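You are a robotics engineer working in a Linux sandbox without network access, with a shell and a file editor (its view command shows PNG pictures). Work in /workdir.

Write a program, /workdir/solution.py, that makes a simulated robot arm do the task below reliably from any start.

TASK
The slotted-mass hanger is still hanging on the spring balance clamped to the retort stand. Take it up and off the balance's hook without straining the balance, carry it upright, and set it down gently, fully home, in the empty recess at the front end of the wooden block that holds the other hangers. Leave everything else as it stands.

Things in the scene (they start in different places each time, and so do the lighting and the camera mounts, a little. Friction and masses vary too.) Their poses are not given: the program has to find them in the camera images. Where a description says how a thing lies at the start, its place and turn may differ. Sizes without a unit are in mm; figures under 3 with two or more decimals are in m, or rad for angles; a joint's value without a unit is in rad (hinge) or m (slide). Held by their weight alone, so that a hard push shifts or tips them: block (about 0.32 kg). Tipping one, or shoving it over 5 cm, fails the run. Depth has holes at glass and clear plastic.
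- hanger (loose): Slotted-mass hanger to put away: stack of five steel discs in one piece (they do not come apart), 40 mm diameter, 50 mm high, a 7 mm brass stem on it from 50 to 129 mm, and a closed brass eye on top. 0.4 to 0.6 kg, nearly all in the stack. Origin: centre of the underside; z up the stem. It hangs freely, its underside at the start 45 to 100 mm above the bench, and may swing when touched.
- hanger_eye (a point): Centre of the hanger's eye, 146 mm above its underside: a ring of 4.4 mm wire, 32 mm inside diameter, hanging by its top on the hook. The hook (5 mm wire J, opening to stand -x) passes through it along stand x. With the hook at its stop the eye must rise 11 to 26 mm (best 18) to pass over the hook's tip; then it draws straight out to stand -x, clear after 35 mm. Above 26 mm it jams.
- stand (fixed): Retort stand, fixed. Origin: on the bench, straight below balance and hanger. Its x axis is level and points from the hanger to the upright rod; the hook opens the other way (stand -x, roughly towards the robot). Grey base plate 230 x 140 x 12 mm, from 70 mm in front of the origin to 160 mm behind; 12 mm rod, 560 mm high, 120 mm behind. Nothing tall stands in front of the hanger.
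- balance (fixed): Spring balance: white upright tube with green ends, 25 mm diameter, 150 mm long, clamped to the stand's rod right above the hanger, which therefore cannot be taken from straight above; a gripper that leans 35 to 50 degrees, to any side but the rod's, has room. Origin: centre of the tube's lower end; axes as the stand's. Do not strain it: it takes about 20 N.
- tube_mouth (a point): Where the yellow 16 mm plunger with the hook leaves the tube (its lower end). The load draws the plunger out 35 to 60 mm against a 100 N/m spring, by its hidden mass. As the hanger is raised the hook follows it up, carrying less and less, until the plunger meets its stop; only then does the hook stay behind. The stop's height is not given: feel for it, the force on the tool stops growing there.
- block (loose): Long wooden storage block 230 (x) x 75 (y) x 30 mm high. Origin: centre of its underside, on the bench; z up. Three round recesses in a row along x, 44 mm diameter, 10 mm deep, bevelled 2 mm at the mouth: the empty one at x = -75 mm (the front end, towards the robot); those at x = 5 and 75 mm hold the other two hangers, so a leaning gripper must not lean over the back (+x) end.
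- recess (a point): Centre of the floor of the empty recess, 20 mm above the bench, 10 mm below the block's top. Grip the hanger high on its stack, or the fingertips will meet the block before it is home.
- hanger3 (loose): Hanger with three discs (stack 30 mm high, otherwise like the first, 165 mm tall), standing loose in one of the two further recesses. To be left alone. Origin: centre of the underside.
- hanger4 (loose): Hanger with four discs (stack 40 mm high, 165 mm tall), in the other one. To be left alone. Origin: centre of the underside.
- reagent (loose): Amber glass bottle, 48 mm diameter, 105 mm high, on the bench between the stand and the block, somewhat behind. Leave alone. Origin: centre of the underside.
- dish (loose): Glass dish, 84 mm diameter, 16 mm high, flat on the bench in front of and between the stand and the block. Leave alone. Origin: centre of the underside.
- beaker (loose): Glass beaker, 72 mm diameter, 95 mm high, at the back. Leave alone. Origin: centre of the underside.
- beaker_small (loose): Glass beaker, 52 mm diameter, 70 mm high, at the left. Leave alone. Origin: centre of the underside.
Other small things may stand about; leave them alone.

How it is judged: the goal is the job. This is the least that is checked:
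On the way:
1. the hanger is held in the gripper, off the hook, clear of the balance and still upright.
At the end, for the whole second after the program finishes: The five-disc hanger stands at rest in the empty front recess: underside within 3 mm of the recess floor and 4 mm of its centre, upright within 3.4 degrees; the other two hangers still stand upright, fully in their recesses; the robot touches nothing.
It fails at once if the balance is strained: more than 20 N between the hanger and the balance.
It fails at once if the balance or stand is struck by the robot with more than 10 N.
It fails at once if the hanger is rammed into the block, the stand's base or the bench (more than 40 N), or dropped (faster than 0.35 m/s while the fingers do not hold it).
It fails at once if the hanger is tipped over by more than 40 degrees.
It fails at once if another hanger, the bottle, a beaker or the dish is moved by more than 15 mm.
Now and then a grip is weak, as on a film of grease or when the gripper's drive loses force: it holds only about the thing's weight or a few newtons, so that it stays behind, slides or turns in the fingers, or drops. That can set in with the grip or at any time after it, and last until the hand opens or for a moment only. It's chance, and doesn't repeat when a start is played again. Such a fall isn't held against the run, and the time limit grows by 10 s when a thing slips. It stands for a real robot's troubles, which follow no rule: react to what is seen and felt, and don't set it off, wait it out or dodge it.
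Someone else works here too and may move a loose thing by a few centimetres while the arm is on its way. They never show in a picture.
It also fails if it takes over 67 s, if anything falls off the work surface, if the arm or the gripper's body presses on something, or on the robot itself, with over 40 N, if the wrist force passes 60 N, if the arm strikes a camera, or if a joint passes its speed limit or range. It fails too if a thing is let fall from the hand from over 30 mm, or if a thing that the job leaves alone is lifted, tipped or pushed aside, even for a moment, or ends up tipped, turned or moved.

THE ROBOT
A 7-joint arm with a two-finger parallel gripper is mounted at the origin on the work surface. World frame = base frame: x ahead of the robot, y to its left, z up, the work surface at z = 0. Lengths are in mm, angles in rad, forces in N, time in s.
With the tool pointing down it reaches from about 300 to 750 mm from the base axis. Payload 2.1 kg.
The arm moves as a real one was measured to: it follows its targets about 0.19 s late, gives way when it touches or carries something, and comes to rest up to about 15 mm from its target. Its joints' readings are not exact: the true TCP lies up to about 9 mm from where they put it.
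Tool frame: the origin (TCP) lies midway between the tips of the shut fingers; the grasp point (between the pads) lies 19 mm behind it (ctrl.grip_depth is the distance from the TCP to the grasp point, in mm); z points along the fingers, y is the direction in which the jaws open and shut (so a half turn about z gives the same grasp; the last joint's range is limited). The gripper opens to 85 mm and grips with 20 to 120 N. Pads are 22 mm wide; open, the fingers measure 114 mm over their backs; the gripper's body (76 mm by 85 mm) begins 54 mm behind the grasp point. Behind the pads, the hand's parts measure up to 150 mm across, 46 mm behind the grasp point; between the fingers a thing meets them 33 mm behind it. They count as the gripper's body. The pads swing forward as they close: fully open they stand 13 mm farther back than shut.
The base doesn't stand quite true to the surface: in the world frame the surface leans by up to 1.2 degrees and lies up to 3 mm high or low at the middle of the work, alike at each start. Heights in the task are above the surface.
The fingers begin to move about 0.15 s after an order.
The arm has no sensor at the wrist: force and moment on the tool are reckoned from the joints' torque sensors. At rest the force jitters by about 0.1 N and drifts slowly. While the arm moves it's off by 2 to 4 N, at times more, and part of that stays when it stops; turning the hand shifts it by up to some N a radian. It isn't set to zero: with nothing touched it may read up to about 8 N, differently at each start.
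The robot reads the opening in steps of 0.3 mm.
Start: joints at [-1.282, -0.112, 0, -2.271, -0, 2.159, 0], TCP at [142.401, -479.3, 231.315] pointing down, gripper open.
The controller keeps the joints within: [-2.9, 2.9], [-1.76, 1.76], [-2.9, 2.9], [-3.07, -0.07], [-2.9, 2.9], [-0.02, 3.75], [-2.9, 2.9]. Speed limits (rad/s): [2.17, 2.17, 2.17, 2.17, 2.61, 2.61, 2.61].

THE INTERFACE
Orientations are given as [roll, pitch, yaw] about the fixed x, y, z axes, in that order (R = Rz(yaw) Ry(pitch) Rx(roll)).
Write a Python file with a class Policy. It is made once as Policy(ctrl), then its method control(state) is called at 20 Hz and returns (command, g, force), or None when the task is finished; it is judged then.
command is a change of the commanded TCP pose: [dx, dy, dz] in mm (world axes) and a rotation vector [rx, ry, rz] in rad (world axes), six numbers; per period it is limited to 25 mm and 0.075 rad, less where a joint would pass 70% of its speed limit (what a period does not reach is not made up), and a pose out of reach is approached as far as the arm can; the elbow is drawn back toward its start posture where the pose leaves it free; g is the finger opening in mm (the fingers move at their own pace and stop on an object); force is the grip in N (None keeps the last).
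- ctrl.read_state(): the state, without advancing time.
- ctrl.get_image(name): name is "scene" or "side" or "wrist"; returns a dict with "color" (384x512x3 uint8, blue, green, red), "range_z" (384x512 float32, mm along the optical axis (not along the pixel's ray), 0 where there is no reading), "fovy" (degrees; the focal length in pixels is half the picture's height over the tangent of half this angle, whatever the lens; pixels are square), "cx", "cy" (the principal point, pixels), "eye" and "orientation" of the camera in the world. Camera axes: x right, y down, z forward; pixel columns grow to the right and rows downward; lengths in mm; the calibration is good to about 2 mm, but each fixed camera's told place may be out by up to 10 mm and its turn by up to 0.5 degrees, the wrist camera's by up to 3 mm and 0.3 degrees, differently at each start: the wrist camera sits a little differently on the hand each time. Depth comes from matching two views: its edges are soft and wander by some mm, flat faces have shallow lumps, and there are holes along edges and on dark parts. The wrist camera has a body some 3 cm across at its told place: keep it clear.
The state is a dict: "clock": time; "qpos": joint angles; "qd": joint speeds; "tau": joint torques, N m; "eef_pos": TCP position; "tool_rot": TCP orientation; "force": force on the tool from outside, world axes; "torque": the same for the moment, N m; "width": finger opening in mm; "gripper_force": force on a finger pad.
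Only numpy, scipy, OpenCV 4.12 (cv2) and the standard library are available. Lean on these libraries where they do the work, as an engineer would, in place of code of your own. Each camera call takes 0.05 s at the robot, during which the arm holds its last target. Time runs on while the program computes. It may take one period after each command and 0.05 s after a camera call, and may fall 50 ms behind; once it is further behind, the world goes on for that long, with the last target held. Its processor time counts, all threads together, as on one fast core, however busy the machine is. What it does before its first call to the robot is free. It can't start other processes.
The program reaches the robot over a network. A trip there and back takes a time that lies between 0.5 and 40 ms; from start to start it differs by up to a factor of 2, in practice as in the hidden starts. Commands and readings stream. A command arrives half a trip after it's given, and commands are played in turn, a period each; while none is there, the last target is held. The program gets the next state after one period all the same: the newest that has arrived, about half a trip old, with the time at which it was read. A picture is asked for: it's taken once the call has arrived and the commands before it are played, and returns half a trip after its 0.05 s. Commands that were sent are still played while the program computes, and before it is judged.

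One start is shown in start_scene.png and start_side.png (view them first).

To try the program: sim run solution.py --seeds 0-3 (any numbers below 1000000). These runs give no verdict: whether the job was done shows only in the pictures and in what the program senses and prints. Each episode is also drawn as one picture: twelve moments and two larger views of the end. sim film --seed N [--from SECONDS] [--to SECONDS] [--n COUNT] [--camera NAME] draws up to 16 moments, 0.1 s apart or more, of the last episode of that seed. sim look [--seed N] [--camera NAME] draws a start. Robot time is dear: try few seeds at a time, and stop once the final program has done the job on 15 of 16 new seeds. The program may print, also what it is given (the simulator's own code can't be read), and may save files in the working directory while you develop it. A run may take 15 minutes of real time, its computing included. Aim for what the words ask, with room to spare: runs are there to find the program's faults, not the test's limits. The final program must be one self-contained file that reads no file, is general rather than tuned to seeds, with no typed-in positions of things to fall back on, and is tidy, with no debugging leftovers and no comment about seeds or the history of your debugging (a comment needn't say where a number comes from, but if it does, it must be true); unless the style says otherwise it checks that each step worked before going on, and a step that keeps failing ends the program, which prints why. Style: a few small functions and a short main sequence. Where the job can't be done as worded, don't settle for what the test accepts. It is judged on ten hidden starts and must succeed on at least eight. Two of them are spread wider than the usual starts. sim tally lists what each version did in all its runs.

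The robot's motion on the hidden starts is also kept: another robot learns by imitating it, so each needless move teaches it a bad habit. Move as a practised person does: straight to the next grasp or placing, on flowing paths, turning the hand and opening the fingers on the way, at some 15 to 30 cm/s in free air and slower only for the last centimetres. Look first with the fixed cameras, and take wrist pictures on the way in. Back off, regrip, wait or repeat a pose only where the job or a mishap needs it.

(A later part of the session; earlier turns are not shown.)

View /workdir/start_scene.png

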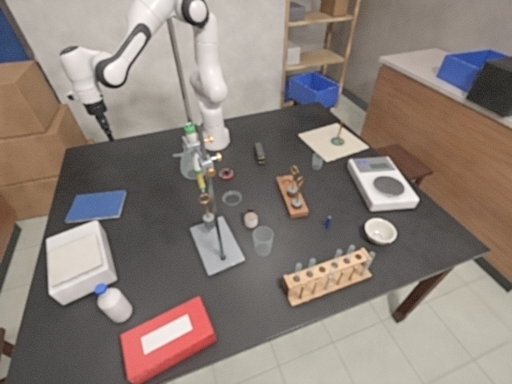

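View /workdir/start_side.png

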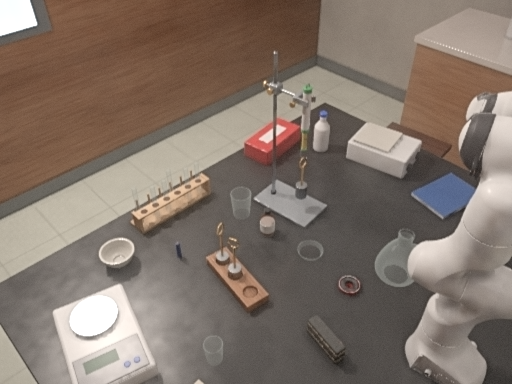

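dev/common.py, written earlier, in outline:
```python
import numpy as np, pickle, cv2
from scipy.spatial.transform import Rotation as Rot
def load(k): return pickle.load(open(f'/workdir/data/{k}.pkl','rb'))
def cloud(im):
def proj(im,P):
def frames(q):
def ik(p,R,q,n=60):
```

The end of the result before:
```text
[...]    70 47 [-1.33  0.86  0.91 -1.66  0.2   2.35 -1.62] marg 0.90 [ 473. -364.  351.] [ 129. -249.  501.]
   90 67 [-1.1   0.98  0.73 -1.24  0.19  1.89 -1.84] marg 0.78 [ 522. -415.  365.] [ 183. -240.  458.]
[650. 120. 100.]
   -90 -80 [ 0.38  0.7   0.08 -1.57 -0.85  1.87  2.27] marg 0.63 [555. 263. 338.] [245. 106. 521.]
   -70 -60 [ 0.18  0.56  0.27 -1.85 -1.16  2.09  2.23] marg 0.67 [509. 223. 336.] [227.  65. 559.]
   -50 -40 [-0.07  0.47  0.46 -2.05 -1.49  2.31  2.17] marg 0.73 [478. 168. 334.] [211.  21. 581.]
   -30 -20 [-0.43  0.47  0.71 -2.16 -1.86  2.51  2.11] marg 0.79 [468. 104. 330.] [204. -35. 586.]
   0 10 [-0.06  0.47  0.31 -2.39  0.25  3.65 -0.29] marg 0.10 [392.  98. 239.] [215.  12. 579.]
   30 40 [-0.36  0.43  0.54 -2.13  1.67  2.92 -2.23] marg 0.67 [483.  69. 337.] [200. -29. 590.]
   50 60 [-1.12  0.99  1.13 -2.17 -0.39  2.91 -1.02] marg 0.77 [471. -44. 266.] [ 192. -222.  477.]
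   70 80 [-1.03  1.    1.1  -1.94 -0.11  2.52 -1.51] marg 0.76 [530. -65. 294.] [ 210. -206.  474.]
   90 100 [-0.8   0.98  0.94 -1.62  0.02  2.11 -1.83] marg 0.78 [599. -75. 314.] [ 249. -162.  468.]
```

```bash
cd /workdir; cat > dev/v4.py <<'E'
from common import *
t=[]
for k in range(10):
    d=load(f'cap{k}'); r=[]
    for n in('side','scene'):
        im=d[n]; P=cloud(im)
        m=(im['range_z']>0)&(P[...,2]>280)&(P[...,2]<480)&(P[...,0]>380)&(P[...,0]<800)&(abs(P[...,1])<450)
        c=np.median(P[m],0)
        if n=='side': c0=c
        u,v=proj(im,np.r_[c0[:2],280]).astype(int)
        print(k,n,c.round(),m.sum())
        h=75 if n=='side' else 60
        cr=cv2.getRectSubPix(im['color'],(int(h*.8),2*h),(float(u),float(v)))
        r.append(cv2.resize(cr,(190,475),interpolation=cv2.INTER_CUBIC))
    t.append(np.vstack(r))
cv2.imwrite('/workdir/pics/a.png',np.hstack(t))
E
python3 dev/v4.py
```

View /workdir/pics/a.png

```text
0 side [502. 290. 419.] 728
0 scene [532. 272. 450.] 423
1 side [ 653. -180.  437.] 376
1 scene [ 676. -174.  440.] 1088
2 side [ 476. -163.  429.] 398
2 scene [ 573. -170.  436.] 482
3 side [ 680. -279.  450.] 235
3 scene [ 756. -268.  441.] 570
4 side [681. 127. 434.] 336
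4 scene [704. 113. 455.] 537
5 side [517. 122. 430.] 442
5 scene [585.  99. 440.] 307
6 side [ 677. -240.  410.] 169
6 scene [ 749. -240.  434.] 634
7 side [ 616. -199.  433.] 267
7 scene [ 640. -207.  439.] 803
8 side [555. 223. 435.] 533
8 scene [580. 240. 434.] 502
9 side [538. 289. 454.] 643
9 scene [554. 278. 459.] 396
```

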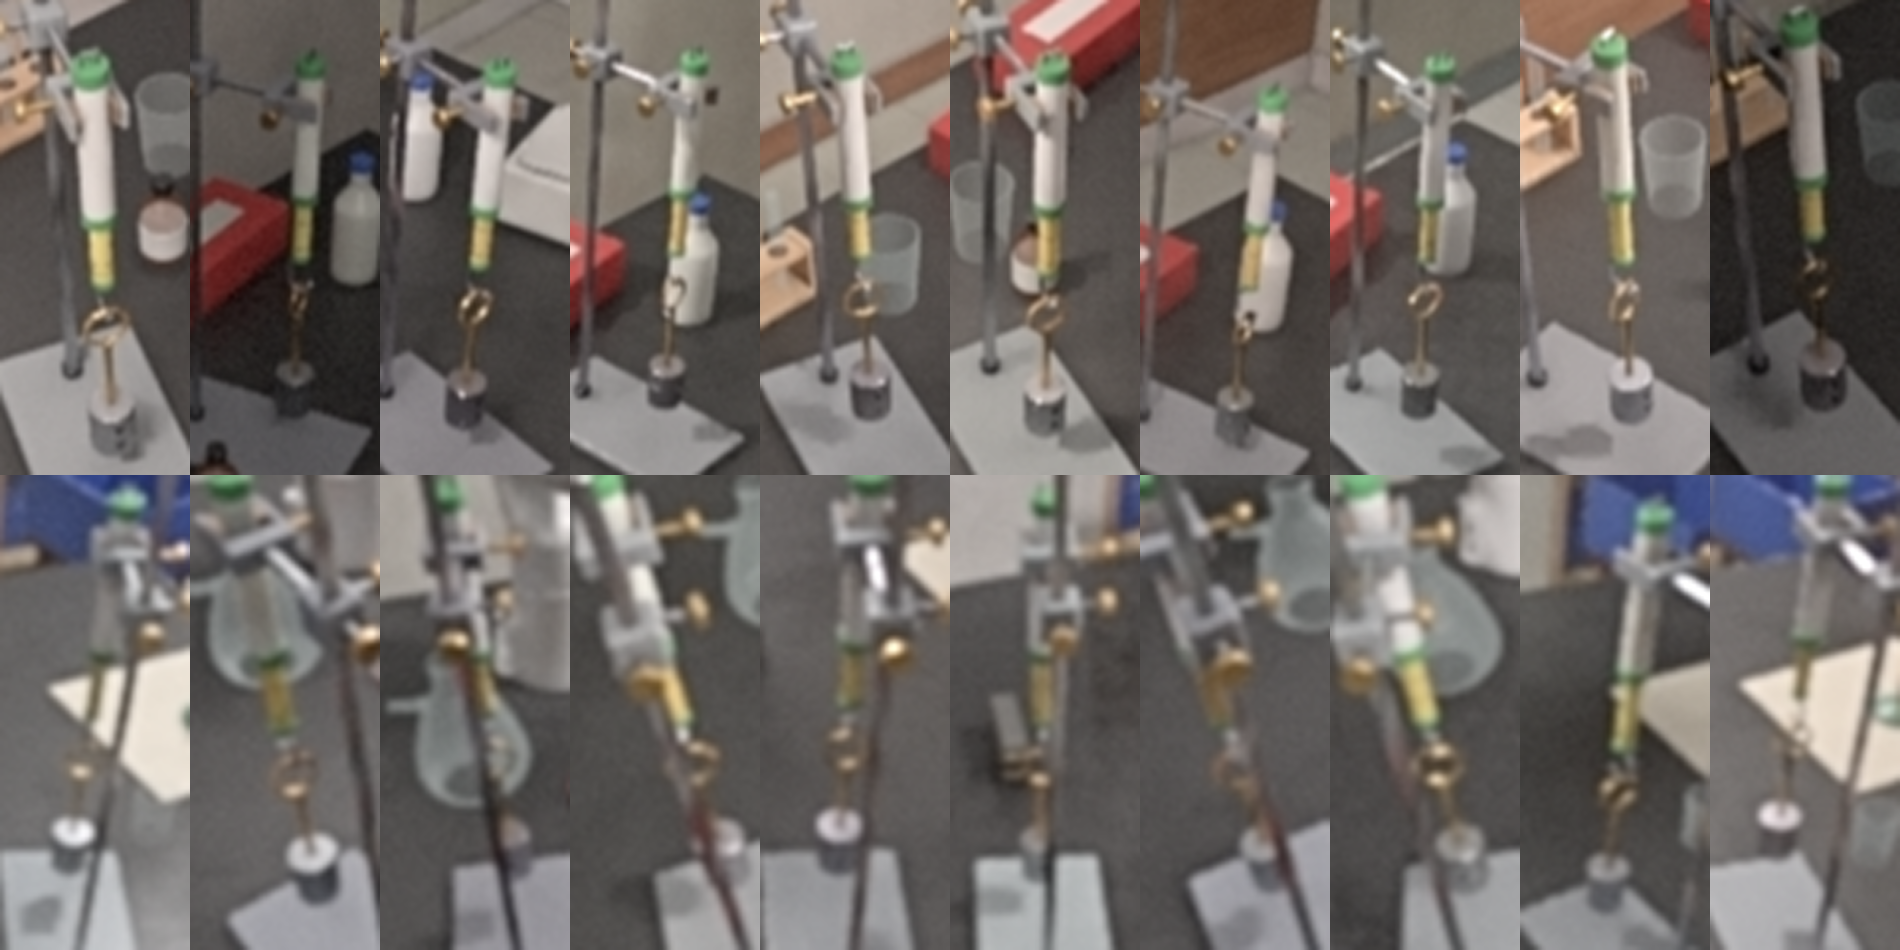

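```bash
cd /workdir; cat > dev/per.py <<'E'
import cv2
import numpy as np
from scipy.spatial.transform import Rotation as Rot

def heading(a):
    return np.array([np.cos(a), np.sin(a), 0.0])

class View:
    def __init__(self, image):
        self.color = cv2.GaussianBlur(image["color"], (0, 0), 0.7).astype(np.float32)
        self.depth = image["range_z"]
        self.eye = np.asarray(image["eye"], float)
        self.rot = Rot.from_euler("xyz", image["orientation"]).as_matrix()
        self.focal = 192 / np.tan(np.radians(image["fovy"]) / 2)
        self.centre = np.array([image["cx"], image["cy"]])
        v, u = np.mgrid[:384, :512].astype(np.float32)
        self.rays = np.dstack([(u - image["cx"]) / self.focal, (v - image["cy"]) / self.focal, np.ones_like(u)]) @ self.rot.T
        self.valid = self.depth > 0
        self.points = self.eye + self.rays * self.depth[..., None]

    def project(self, p):
        c = (p - self.eye) @ self.rot
        return c[..., :2] / c[..., 2:] * self.focal + self.centre

def bench_plane(view):
    p = view.points[::4, ::4][view.valid[::4, ::4]]
    p = p[(abs(p[:, 2]) < 40) & (p[:, 0] > 200) & (p[:, 0] < 850) & (abs(p[:, 1]) < 500)]
    a = np.c_[p[:, :2], np.ones(len(p))]
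    c = np.array([0, 0, np.median(p[:, 2])])
    for tol in (15, 10, 7, 5):
        near = abs(a @ c - p[:, 2]) < tol
        c = np.linalg.lstsq(a[near], p[near, 2], rcond=None)[0]
    return c

def level(view):
    c = bench_plane(view)
    under = view.points[..., :2] @ c[:2] + c[2]
    view.height = view.points[..., 2] - under
    scale = view.eye[2] / (view.eye[2] - c @ [550, 0, 1])
    view.points = view.eye + (view.points - view.eye) * scale

def tints(view):
    b, g, r = cv2.split(view.color)
    s = b + g + r + 30
    return (g - np.maximum(r, b)) / s, (r - b) / s, (np.minimum(r, g) - b) / s

def match_rect(xy, size, yaws, cell=4.0, origin=(250, -550), shape=(160, 275), margin=16):
    ij = ((xy - origin) / cell).astype(int)
    ij = ij[(ij >= 0).all(1) & (ij < shape).all(1)]
    grid = np.zeros(shape, np.float32); grid[ij[:, 0], ij[:, 1]] = 1
    grid = cv2.morphologyEx(grid, cv2.MORPH_CLOSE, np.ones((3, 3)))
    k = np.mgrid[-36:37, -36:37] * cell
    best = (-np.inf,)
    for yaw in yaws:
        c, s = np.cos(yaw), np.sin(yaw)
        out = np.maximum(abs(c * k[0] + s * k[1]) - size[0] / 2, abs(c * k[1] - s * k[0]) - size[1] / 2)
        kernel = (2.0 * (out < 0) - (out < margin)) / (out < 0).sum()
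        _, score, _, at = cv2.minMaxLoc(cv2.filter2D(grid, -1, kernel.astype(np.float32), borderType=cv2.BORDER_CONSTANT))
        best = max(best, (score, *(origin + (np.array(at[::-1]) + .5) * cell), yaw))
    return best
E
cat > dev/v5.py <<'E'
from common import *
from per import *
import time
t=[]
for k in range(10):
    d=load(f'cap{k}'); t0=time.process_time()
    V=[View(d[n]) for n in('side','scene')]
    W=[];G=[];Pl=[]
    for v in V:
        level(v); gr,wood,ye=tints(v)
        W.append(v.points[v.valid&(wood>.1)&(abs(v.height-28)<14)])
        g=v.points[v.valid&(gr>.05)&(v.height>280)&(v.points[...,0]>300)&(v.points[...,0]<900)]
        print(k,len(g),np.median(g,0).round(), end=' ')
        G.append(g)
    s=np.median(np.vstack(G),0)
    b=match_rect(np.vstack(W)[:,:2],(230,75),np.radians(np.arange(-60,61,4)))
    for v in V:
        near=v.valid&(np.linalg.norm(v.points[...,:2]-s[:2]-[45,0],axis=2)<190)&(abs(v.height-8)<14)
        grey=v.color.mean(2); th=cv2.threshold(grey[near].astype('uint8'),0,255,cv2.THRESH_OTSU)[0]
        Pl.append(v.points[near&(grey>th)&(v.height>4)])
    p=match_rect(np.vstack(Pl)[:,:2],(230,140),np.radians(np.arange(-60,61,4)))
    print(np.round(b,2),np.round(p,2),(np.array(p[1:3])-45*heading(p[3])[:2]).round(),round(time.process_time()-t0,2))
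    o=d['side']['color'].copy()
    for r,sz,z in((b,(230,75),30),(p,(230,140),12)):
        c=np.array([[r[1],r[2],z]])+np.array([i*sz[0]/2*heading(r[3])+j*sz[1]/2*heading(r[3]+np.pi/2) for i,j in((1,1),(1,-1),(-1,-1),(-1,1))])
        cv2.polylines(o,[V[0].project(c).astype('i4')],True,(0,255,0))
    t.append(o[40:360,120:440])
cv2.imwrite('/workdir/pics/a.png',np.vstack([np.hstack(t[:5]),np.hstack(t[5:])]))
E
python3 dev/v5.py
```

View /workdir/pics/a.png

```text
0 66 [484. 299. 463.] 0 10 [488. 293. 480.] [ 6.00e-01  5.56e+02 -1.00e+02  1.40e-01] [ 9.10e-01  5.20e+02  2.92e+02 -3.50e-01] [478. 307.] 0.38
1 14 [ 642. -198.  461.] 1 55 [ 655. -188.  476.] [ 6.20e-01  5.76e+02  2.28e+02 -7.00e-02] [ 8.80e-01  6.80e+02 -1.64e+02  2.80e-01] [ 637. -176.] 0.2
2 52 [ 480. -182.  452.] 2 16 [ 476. -157.  479.] [ 6.30e-01  5.40e+02  3.32e+02 -2.80e-01] [ 9.00e-01  5.00e+02 -1.56e+02 -1.40e-01] [ 455. -150.] 0.21
3 20 [ 681. -299.  468.] 3 37 [ 681. -271.  481.] [ 7.20e-01  4.64e+02  2.56e+02 -2.10e-01] [ 9.00e-01  7.12e+02 -2.72e+02  7.00e-02] [ 667. -275.] 0.19
4 21 [672. 136. 474.] 4 37 [671. 126. 487.] [ 7.00e-01  6.24e+02 -1.60e+02 -1.40e-01] [ 9.30e-01  7.04e+02  1.24e+02 -2.80e-01] [661. 136.] 0.18
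5 36 [506. 122. 468.] 5 15 [506. 115. 475.] [ 6.90e-01  5.48e+02 -2.80e+02 -2.80e-01] [ 8.70e-01  5.48e+02  1.20e+02 -3.50e-01] [506. 135.] 0.18
6 6 [ 649. -237.  445.] 6 45 [ 653. -259.  468.] [5.70e-01 5.32e+02 2.96e+02 2.80e-01] [ 8.30e-01  6.88e+02 -2.40e+02  2.10e-01] [ 644. -249.] 0.18
7 8 [ 619. -211.  460.] 7 43 [ 606. -204.  473.] [7.60e-01 5.52e+02 3.08e+02 2.80e-01] [ 8.60e-01  6.56e+02 -2.04e+02 -2.10e-01] [ 612. -195.] 0.18
8 17 [555. 219. 469.] 8 22 [576. 226. 471.] [ 6.70e-01  6.32e+02 -2.44e+02 -7.00e-02] [8.90e-01 6.04e+02 2.32e+02 2.10e-01] [560. 223.] 0.18
9 75 [531. 282. 492.] 9 12 [530. 278. 499.] [ 7.20e-01  5.36e+02 -1.80e+02 -1.40e-01] [ 9.20e-01  5.68e+02  2.88e+02 -7.00e-02] [523. 291.] 0.19
```

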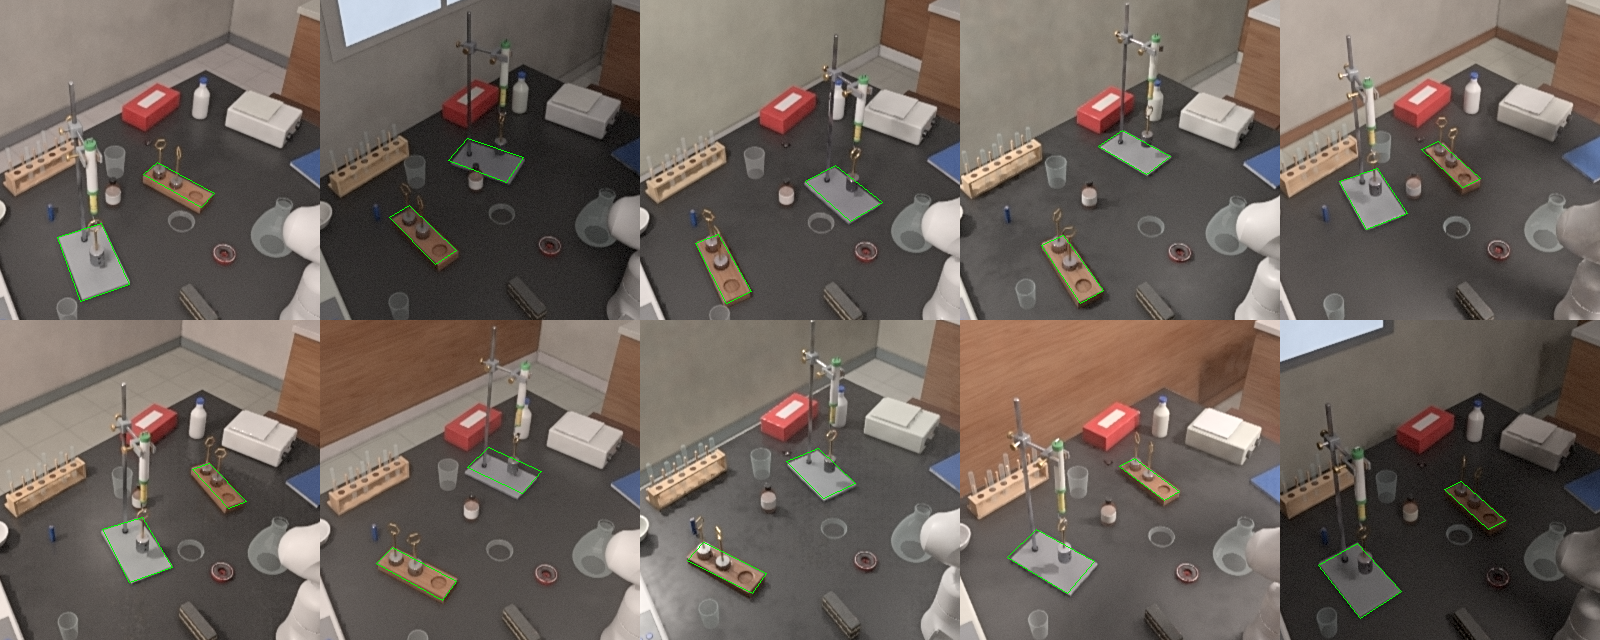

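```bash
cd /workdir; cat > dev/probe_body.py <<'E'
import pickle, os
from scipy.interpolate import CubicSpline
def survey(V):
    W=[];G=[];Pl=[]
    for v in V:
        level(v); gr,wood,ye=tints(v)
        W.append(v.points[v.valid&(wood>.1)&(abs(v.height-28)<14)])
        G.append(v.points[v.valid&(gr>.05)&(v.height>280)&(v.points[...,0]>300)&(v.points[...,0]<900)])
    s=np.median(np.vstack(G),0)
    b=match_rect(np.vstack(W)[:,:2],(230,75),np.radians(np.arange(-60,61,4)))
    for v in V:
        near=v.valid&(np.linalg.norm(v.points[...,:2]-s[:2]-[45,0],axis=2)<190)&(abs(v.height-8)<14)
        grey=v.color.mean(2); th=cv2.threshold(grey[near].astype('uint8'),0,255,cv2.THRESH_OTSU)[0]
        Pl.append(v.points[near&(grey>th)&(v.height>4)])
    p=match_rect(np.vstack(Pl)[:,:2],(230,140),np.radians(np.arange(-60,61,4)))
    return np.r_[p[1:3],0]-45*heading(p[3]),p[3],np.r_[b[1:3],0]-75*heading(b[3]),b[3]
def rot(p): return Rot.from_euler('xyz',[np.pi,-p[4],p[3]])
class Policy:
    def __init__(s,c): s.c=c; s.g=None; s.log=[]; s.im=[]; s.w=85
    def control(s,st):
        s.st=st
        if s.g is None: s.g=s.main()
        r=next(s.g,None)
        s.log.append((st,s.ref.copy()))
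        if r is None:
            k=len([f for f in os.listdir('/workdir/data') if f.startswith('pr')])
            pickle.dump(dict(log=s.log,im=s.im,sv=s.sv),open(f'/workdir/data/pr{k}.pkl','wb'))
        return r
    def step(s,p):
        d=np.r_[p[:3]-s.ref[:3],(rot(p)*rot(s.ref).inv()).as_rotvec()]; s.ref=p.copy()
        return d,s.w,60
    def move(s,*pts,v=250):
        P=np.array([s.ref,*pts]); d=np.diff(P,axis=0)
        L=np.r_[0,np.cumsum(np.maximum(np.linalg.norm(d[:,:3],axis=1),np.linalg.norm(d[:,3:],axis=1)*250))]
        sp=CubicSpline(L,P,bc_type='natural'); n=int((L[-1]/v*1.3+.4)*20)
        for i in range(1,n+1):
            yield s.step(sp(L[-1]*(1-np.cos(np.pi*i/n))/2))
    def hold(s,n):
        for _ in range(n): yield s.step(s.ref)
    def snap(s,n='wrist'): s.im.append((n,s.c.get_image(n),s.c.read_state()))
    def main(s):
        s.ref=np.r_[s.st['eef_pos'],s.st['tool_rot'][2],0]
        S,sy,B,by=s.sv=survey([View(s.c.get_image(n)) for n in('side','scene')])
        sg=1 if S[1]>B[1] else -1
        b=np.arctan2(S[1],S[0]); az=b+sg*np.radians(50); L=np.radians(42)
        look=np.r_[S-170*heading(az)+[0,0,290],az,L]
        if sg<0: via=np.r_[(np.linalg.norm(S)-190)*heading(b-.1)+[0,0,300],az,L*.6]
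        else: via=np.r_[(look[:3]+s.ref[:3])/2+[0,0,30],az*.6+s.ref[3]*.4,L*.3]
        yield from s.move(via,look); s.snap()
        yield from s.hold(12); s.snap()
        yield from s.move(np.r_[S-70*heading(az)+[0,0,110],az,L]); s.snap()
        yield from s.hold(12); s.snap(); s.snap('side'); s.snap('scene')
        bb=np.arctan2(B[1],B[0]); a2=bb+sg*np.radians(50)
        yield from s.move(np.r_[(S+B)/2*.8+[0,0,160],(az+a2)/2,L],np.r_[B-50*heading(bb)+[0,0,140],a2,L]); s.snap()
        yield from s.move(np.r_[B+[0,0,80],a2,L])
        yield from s.hold(12); s.snap()
E
cat dev/per.py dev/probe_body.py > dev/probe.py; sim run dev/probe.py --seeds 0-2
cat > dev/v6.py <<'E'
from common import *
import sys
np.set_printoptions(precision=2,suppress=True,linewidth=190)
t=[]
for k in sys.argv[1:]:
    d=load(k); print(k,d['sv'])
    for st,ref in d['log'][::8]:
        R=Rot.from_euler('xyz',st['tool_rot'])*Rot.from_euler('xyz',[np.pi,-ref[4],ref[3]]).inv()
        print('%.2f'%st['clock'],st['qpos'],st['eef_pos'].round(),(st['eef_pos']-ref[:3]).round(1),np.degrees(R.as_rotvec()).round(1),st['force'].round(1))
    t.append(np.hstack([d['im'][i][1]['color'][::-1,::-1] for i in(1,3,6,7)]))
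cv2.imwrite('/workdir/pics/a.png',np.vstack(t))
E
python3 dev/v6.py pr0 pr1 pr2; ls pics
```

View /workdir/pics/a.png

```text
seed 0: ran (12.77 s, 0.16 s of it while the program computed)
  peaks (forces smoothed over 0.04 s; joint_speed as a share of its limit): {'wrist_N': 0.88, 'joint_speed': 0.33}
seed 1: ran (12.41 s, 0.2 s of it while the program computed)
  peaks (forces smoothed over 0.04 s; joint_speed as a share of its limit): {'wrist_N': 0.87, 'joint_speed': 0.33}
seed 2: ran (12.17 s, 0.17 s of it while the program computed)
  peaks (forces smoothed over 0.04 s; joint_speed as a share of its limit): {'wrist_N': 0.89, 'joint_speed': 0.31}
seed 0 drawn, picture: /workdir/pics/film_13_0.png
seed 1 drawn, picture: /workdir/pics/film_13_1.png
seed 2 drawn, picture: /workdir/pics/film_13_2.png
3 run
pr0 (array([ 636.74, -176.4 ,    0.  ]), np.float64(0.2792526803190927), array([505.18, 233.23,   0.  ]), np.float64(-0.06981317007977318))
0.00 [-1.28 -0.11  0.   -2.27  0.    2.16 -0.  ] [ 142. -478.  230.] [-0.2 -0.2 -0.1] [ 0.2  0.1 -0. ] [-0.4 -2.9 -0.6]
0.73 [-1.28 -0.11  0.   -2.28  0.    2.16 -0.  ] [ 143. -477.  229.] [-14.8 -15.2  -6. ] [ 1.3  0.4 -0.4] [-2.2 -3.1 -1.4]
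1.13 [-1.25 -0.16  0.03 -2.32 -0.    2.16  0.04] [ 169. -456.  234.] [-29.1 -33.8 -14.3] [ 3.3  1.4 -0.4] [ 1.1 -2.1 -0.4]
1.53 [-1.18 -0.29  0.1  -2.42  0.01  2.19  0.14] [ 217. -409.  251.] [-39.4 -46.3 -15.7] [ 4.   2.4 -0.6] [ 0.6 -0.6 -0.3]
1.93 [-1.07 -0.43  0.21 -2.51  0.03  2.22  0.3 ] [ 283. -343.  271.] [-44.3 -52.5 -14.4] [ 4.6  3.  -0.6] [ 1.1 -1.5 -0.2]
2.33 [-0.94 -0.53  0.35 -2.56  0.04  2.27  0.52] [ 355. -266.  288.] [-44.9 -52.6  -9.3] [ 5.   3.4 -0.4] [ 0.2 -1.6 -0.5]
2.73 [-0.86 -0.56  0.54 -2.56 -0.    2.34  0.79] [ 423. -184.  294.] [-44.2 -45.4  -6.2] [ 5.8  3.1 -0.1] [-1.7 -0.1 -1.6]
3.13 [-0.85 -0.52  0.76 -2.5  -0.16  2.38  1.13] [ 476. -112.  296.] [-43.5 -35.7   0. ] [3.9 2.9 0.1] [0.3 1.1 0.7]
3.53 [-0.94 -0.42  1.   -2.39 -0.38  2.38  1.44] [526. -58. 290.] [-28.5 -22.2  -1.8] [2.3 1.5 0.8] [ 1.8  2.2 -1.4]
3.93 [-1.04 -0.31  1.18 -2.29 -0.56  2.31  1.64] [554. -28. 285.] [-12.1  -6.   -4.5] [0.6 0.6 0.8] [0.5 1.5 2. ]
4.42 [-1.06 -0.24  1.22 -2.25 -0.63  2.27  1.7 ] [563. -23. 285.] [-3.2 -1.3 -5.1] [0.5 0.3 0.5] [-2.5  1.4 -1.2]
4.89 [-1.02 -0.21  1.19 -2.25 -0.67  2.25  1.73] [563. -22. 285.] [-4.6  3.6  3.2] [0.4 0.3 0.5] [-1.6  0.6  0.6]
5.29 [-0.97 -0.11  1.14 -2.25 -0.82  2.23  1.83] [569. -36. 272.] [-12.4  19.5  48.3] [-0.9 -0.4  0.5] [-0.9  1.7  2.2]
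5.69 [-0.83  0.14  0.94 -2.25 -1.13  2.22  2.02] [581. -75. 204.] [-18.   17.7  54.1] [-0.4  0.   0.2] [-0.6  1.1  1.6]
6.09 [-0.65  0.33  0.7  -2.2  -1.32  2.24  2.14] [ 591. -107.  130.] [-16.2   5.4  19.1] [-0.1  1.2 -0.4] [0.5 1.4 0.7]
6.58 [-0.53  0.38  0.55 -2.17 -1.35  2.28  2.16] [ 601. -114.  105.] [-7.2 -1.7 -4.7] [ 0.1  1.4 -0.2] [0.2 1.9 0.3]
7.19 [-0.4   0.37  0.42 -2.16 -1.34  2.32  2.16] [ 605. -115.  103.] [ 1.1 -4.1 -8.7] [-0.6  1.   0.1] [0.2 1.1 1. ]
7.59 [-0.34  0.34  0.36 -2.18 -1.33  2.36  2.16] [ 601. -107.  105.] [ 36.8 -21.5 -20.9] [-0.3  0.7 -2.9] [1.3 0.5 0.6]
7.99 [-0.27  0.16  0.32 -2.38 -1.33  2.44  2.16] [555. -71. 121.] [ 56.9 -35.4 -27. ] [-0.2  0.9 -5. ] [ 2.  -0.1  2.2]
8.39 [-0.15 -0.1   0.32 -2.63 -1.28  2.53  2.15] [487.  -9. 145.] [ 36.2 -51.6 -16.2] [ 0.2  0.5 -7.1] [-1.2  1.6  0.1]
8.79 [ 0.   -0.23  0.38 -2.73 -1.22  2.55  2.12] [449.  73. 155.] [  1.2 -59.7   2.2] [-0.2 -0.  -6.6] [-0.9  2.3  1.7]
9.19 [ 0.1  -0.17  0.43 -2.69 -1.22  2.55  2.12] [443. 152. 151.] [-13.6 -44.8   8.3] [ 0.1  0.4 -3.8] [-0.7  1.8  2.7]
9.68 [ 0.18 -0.05  0.43 -2.59 -1.27  2.53  2.15] [452. 207. 138.] [-9.4 -6.1 -0.1] [ 0.5  1.2 -0. ] [0.4 2.1 1.3]
10.07 [ 0.22  0.    0.39 -2.56 -1.33  2.52  2.19] [461. 211. 130.] [-29.8 -15.4  31.4] [0.3 0.7 0.4] [-0.7  0.6  2.2]
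10.47 [ 0.28  0.19  0.31 -2.43 -1.45  2.49  2.28] [491. 224.  88.] [-14.4  -8.9   8.4] [0.4 1.3 0.2] [1.  3.2 1.5]
10.88 [ 0.34  0.25  0.25 -2.39 -1.46  2.49  2.29] [499. 229.  75.] [-6.  -4.  -4.7] [0.2 1.6 0.1] [1.2 1.4 0.8]
pr1 (array([477.71, 307.39,   0.  ]), np.float64(-0.3490658503988659), array([ 485.73, -110.44,    0.  ]), np.float64(0.13962634015954636))
0.00 [-1.28 -0.11  0.   -2.27 -0.    2.16  0.  ] [ 142. -478.  230.] [-0.1 -0.2 -0. ] [ 0.2  0.1 -0.1] [ 1.9  1.3 -2. ]
0.68 [-1.28 -0.11  0.   -2.28 -0.    2.16 -0.  ] [ 143. -477.  229.] [ -6.4 -13.5  -4.4] [ 0.6  0.2 -4.5] [ 1.1  1.2 -2.4]
1.08 [-1.25 -0.15  0.01 -2.31  0.    2.16 -0.09] [ 156. -460.  231.] [-11.5 -32.2 -12.1] [ 1.2  0.7 -9.3] [-0.   0.5 -3.2]
1.48 [-1.19 -0.27  0.02 -2.41  0.    2.16 -0.27] [ 178. -420.  243.] [-17.5 -47.1 -13.6] [  0.8   1.6 -13. ] [-1.5  0.6 -3.9]
1.88 [-1.08 -0.43  0.03 -2.53  0.03  2.14 -0.52] [ 211. -360.  258.] [-20.8 -57.8 -14. ] [  0.5   2.6 -15.5] [-2.4  0.8 -4.5]
2.28 [-0.91 -0.61  0.03 -2.63  0.09  2.09 -0.78] [ 251. -282.  274.] [-23.3 -63.5 -11.2] [ -0.3   4.  -16.3] [-4.1  1.9 -3.4]
2.68 [-0.7  -0.74  0.03 -2.7   0.18  2.06 -1.01] [ 295. -194.  285.] [-24.8 -65.5  -7.1] [ -2.6   5.3 -15.3] [-5.2 -3.1 -4.6]
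3.08 [-0.46 -0.78  0.   -2.73  0.3   2.06 -1.22] [337. -98. 291.] [-29.  -59.8  -3.2] [ -4.5   5.4 -12.9] [-3.6 -3.8 -4.9]
3.48 [-0.22 -0.73 -0.05 -2.73  0.45  2.11 -1.42] [372.  -7. 292.] [-34.4 -48.3  -1.3] [ -5.2   3.5 -10.1] [-5.1 -3.7 -4.1]
3.88 [-0.02 -0.57 -0.11 -2.65  0.61  2.14 -1.63] [406.  64. 290.] [-30.4 -35.8  -1.1] [-4.3  2.1 -7. ] [-2.6 -6.1 -5.3]
4.28 [ 0.1  -0.41 -0.15 -2.54  0.72  2.14 -1.79] [437. 111. 286.] [-16.2 -22.   -4.6] [-3.4  0.7 -4.3] [-2.3 -5.7 -6.6]
4.75 [ 0.15 -0.31 -0.17 -2.47  0.77  2.11 -1.87] [453. 133. 282.] [-3.6 -5.9 -7.7] [-2.   0.4 -0.9] [-3.4 -5.9 -5.6]
5.15 [ 0.15 -0.31 -0.17 -2.47  0.77  2.1  -1.87] [454. 133. 283.] [-2.7 -6.  -7.3] [-1.8  0.4 -0.8] [-4.  -5.9 -6.1]
5.62 [ 0.16 -0.31 -0.18 -2.47  0.77  2.1  -1.87] [453. 135. 282.] [ -4.6 -17.8  16.9] [-1.6  0.4 -0.6] [-4.4 -6.3 -5.4]
6.02 [ 0.21 -0.23 -0.17 -2.49  0.87  2.18 -1.95] [456. 160. 246.] [ -7.2 -31.3  50.6] [-0.3  0.8 -0. ] [-3.2 -4.6 -5.5]
6.42 [ 0.28 -0.06 -0.12 -2.51  1.08  2.33 -2.11] [458. 203. 170.] [ -9.7 -25.3  41.3] [-0.   1.   0.1] [-4.  -6.1 -5.1]
6.88 [ 0.3   0.11 -0.06 -2.47  1.24  2.41 -2.24] [459. 231. 111.] [-9.9 -6.7  1. ] [-0.3  1.4  0.4] [-2.7 -3.6 -6.3]
7.28 [ 0.3   0.12 -0.05 -2.46  1.25  2.42 -2.24] [462. 234. 109.] [-7.2 -4.  -1.5] [-0.4  1.3  0.5] [-2.8 -4.5 -5.7]
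7.88 [ 0.29  0.12 -0.04 -2.46  1.25  2.42 -2.24] [462. 234. 109.] [ 2.9  8.8 -7.1] [-0.4  1.2  2.3] [-1.8 -4.7 -5.9]
8.28 [ 0.26  0.06 -0.04 -2.53  1.27  2.44 -2.24] [453. 210. 111.] [ 31.   38.  -26.7] [-0.5  1.5  6.4] [-2.5 -4.  -4.9]
8.68 [ 0.18 -0.18 -0.08 -2.74  1.28  2.48 -2.21] [416. 144. 136.] [ 29.2  54.2 -22.7] [-0.3  0.8  8.6] [-3.2 -4.1 -6.6]
9.08 [ 0.03 -0.4  -0.17 -2.9   1.17  2.49 -2.11] [390.  55. 156.] [-6.1 56.7 -1.4] [0.  0.3 8.2] [-5.2 -4.1 -5.1]
9.48 [-0.06 -0.38 -0.27 -2.89  1.15  2.52 -2.11] [400. -26. 156.] [-24.7  47.1  10.2] [0.4 0.1 5.5] [-1.7 -3.6 -7. ]
9.88 [-0.11 -0.25 -0.32 -2.78  1.22  2.53 -2.15] [424. -81. 144.] [-12.6  18.1   4.5] [0.5 0.7 2. ] [-4.2 -3.9 -4.7]
10.35 [-0.12 -0.18 -0.32 -2.74  1.27  2.53 -2.19] [435. -97. 136.] [-26.6   7.4  25.5] [0.3 0.7 0.1] [-4.4 -3.2 -4. ]
10.75 [-0.13  0.01 -0.29 -2.63  1.43  2.52 -2.33] [ 464. -106.  100.] [-21.9   4.9  20.3] [-0.5  0.8 -0.3] [-4.7 -2.5 -5. ]
11.15 [-0.17  0.12 -0.24 -2.55  1.47  2.51 -2.36] [ 478. -111.   75.] [-7.3 -0.3 -4.8] [-0.7  1.9  0.1] [-4.5 -3.4 -7. ]
pr2 (array([504.74, 132.4 ,   0.  ]), np.float64(-0.2792526803190927), array([ 467.91, -255.33,    0.  ]), np.float64(-0.2792526803190927))
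0.00 [-1.28 -0.11  0.   -2.27 -0.    2.16  0.  ] [ 142. -478.  230.] [-0.1 -0.2 -0.1] [ 0.2  0.1 -0.1] [-0.2  0.3 -2.2]
0.72 [-1.28 -0.11  0.   -2.27  0.    2.16 -0.  ] [ 143. -477.  230.] [ -7.3 -12.4  -5.1] [ 0.5  0.2 -5. ] [ 0.4  0.2 -2.1]
1.12 [-1.25 -0.14  0.01 -2.3  -0.    2.16 -0.1 ] [ 157. -463.  232.] [-13.2 -30.7 -14.2] [  1.    0.7 -10.3] [-1.5 -3.  -1.2]
1.52 [-1.19 -0.25  0.02 -2.38  0.    2.16 -0.3 ] [ 182. -429.  247.] [-19.9 -45.  -16. ] [  0.6   1.7 -14.2] [ 0.4 -0.9 -1.7]
1.92 [-1.08 -0.39  0.03 -2.48  0.04  2.14 -0.57] [ 218. -374.  265.] [-24.5 -54.4 -14.8] [  0.6   3.3 -16.4] [ 0.2  1.2 -1.2]
2.32 [-0.93 -0.54  0.02 -2.57  0.11  2.12 -0.87] [ 264. -304.  280.] [-27.2 -59.9 -10. ] [ -0.8   6.  -16.5] [-0.9  0.5 -0.9]
2.72 [-0.72 -0.65 -0.03 -2.65  0.24  2.11 -1.16] [ 312. -222.  289.] [-30.2 -59.6  -4.8] [ -3.5   7.3 -14.8] [ 0.4 -0.4  0.4]
3.12 [-0.5  -0.67 -0.1  -2.68  0.41  2.11 -1.43] [ 357. -138.  292.] [-30.8 -47.   -0.9] [ -4.9   5.9 -11.4] [-0.8  1.1 -1.9]
3.52 [-0.31 -0.6  -0.18 -2.67  0.57  2.11 -1.67] [391. -70. 288.] [-27.8 -28.1  -2.9] [-4.3  3.4 -7.5] [-1.3 -1.5 -1.6]
3.92 [-0.19 -0.48 -0.22 -2.6   0.67  2.1  -1.83] [420. -33. 284.] [-12.1 -11.8  -6.5] [-2.8  1.5 -3.3] [-1.7  0.3 -0.4]
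4.40 [-0.17 -0.44 -0.24 -2.57  0.7   2.08 -1.87] [428. -25. 282.] [-3.9 -4.2 -7.8] [-1.7  1.  -0.8] [0.  0.1 0.3]
4.88 [-0.17 -0.44 -0.24 -2.57  0.7   2.08 -1.87] [428. -26. 282.] [-5.  -6.7 -2.9] [-1.7  1.  -0.8] [0.3 0.8 0.7]
5.28 [-0.15 -0.41 -0.24 -2.58  0.73  2.09 -1.9 ] [431. -16. 274.] [-14.2 -22.7  40.6] [-0.6  1.  -0.1] [-2.4  0.2 -0.4]
5.68 [-0.06 -0.28 -0.22 -2.63  0.91  2.25 -2.03] [447.  19. 211.] [-16.7 -26.4  53. ] [ 0.3  0.7 -0. ] [-1.9 -0.8 -1.1]
6.08 [ 0.02 -0.09 -0.17 -2.63  1.16  2.38 -2.22] [458.  56. 138.] [-16.3 -12.6  26.3] [0.4 1.  0.1] [-1.4  2.6 -2.4]
6.57 [ 0.03  0.02 -0.14 -2.59  1.26  2.41 -2.3 ] [466.  68. 108.] [-8.4 -1.5 -1.6] [0.2 1.4 0.5] [-3.1 -0.5 -2.5]
7.20 [ 0.02  0.02 -0.12 -2.59  1.26  2.41 -2.3 ] [467.  69. 109.] [-6.   1.2 -1.9] [0.1 1.3 0.8] [-2.8  0.5 -1.8]
7.60 [ 0.    0.01 -0.12 -2.6   1.26  2.42 -2.3 ] [467.  61. 108.] [ 23.   23.1 -19.8] [-0.   1.3  5.7] [-1.1  1.2 -1.7]
8.00 [-0.08 -0.15 -0.13 -2.73  1.26  2.46 -2.25] [436.  17. 126.] [ 38.6  43.4 -29.4] [-0.1  1.   9.1] [-0.1  0.6 -2.4]
8.40 [-0.23 -0.38 -0.2  -2.88  1.14  2.48 -2.12] [394. -58. 155.] [ 5.7 56.7 -5.7] [0.1 0.4 8.6] [-1.4  1.6 -1.7]
8.80 [-0.31 -0.36 -0.3  -2.85  1.13  2.51 -2.11] [ 388. -137.  160.] [-22.1  57.2  12.4] [ 0.1 -0.3  6.3] [ 0.4 -1.  -0.7]
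9.20 [-0.35 -0.18 -0.33 -2.7   1.23  2.52 -2.14] [ 411. -204.  148.] [-12.5  27.4   7.6] [0.5 0.4 2.4] [-2.3  0.2 -2.9]
9.68 [-0.37 -0.09 -0.33 -2.64  1.28  2.52 -2.17] [ 420. -229.  136.] [-21.5  12.1  20.4] [0.3 1.  0.1] [-2.2  1.  -0.2]
10.08 [-0.4   0.06 -0.28 -2.54  1.41  2.51 -2.27] [ 444. -242.  106.] [-23.7  13.   25.8] [-0.3  0.9 -0.3] [-1.1  1.2 -3.3]
10.48 [-0.45  0.2  -0.22 -2.45  1.45  2.51 -2.32] [ 461. -253.   75.] [-7.2  2.5 -4.9] [-0.2  2.   0. ] [-1.5  0.2 -3.2]
a.png
b.png
c.png
film_13_0.png
film_13_1.png
film_13_2.png
```

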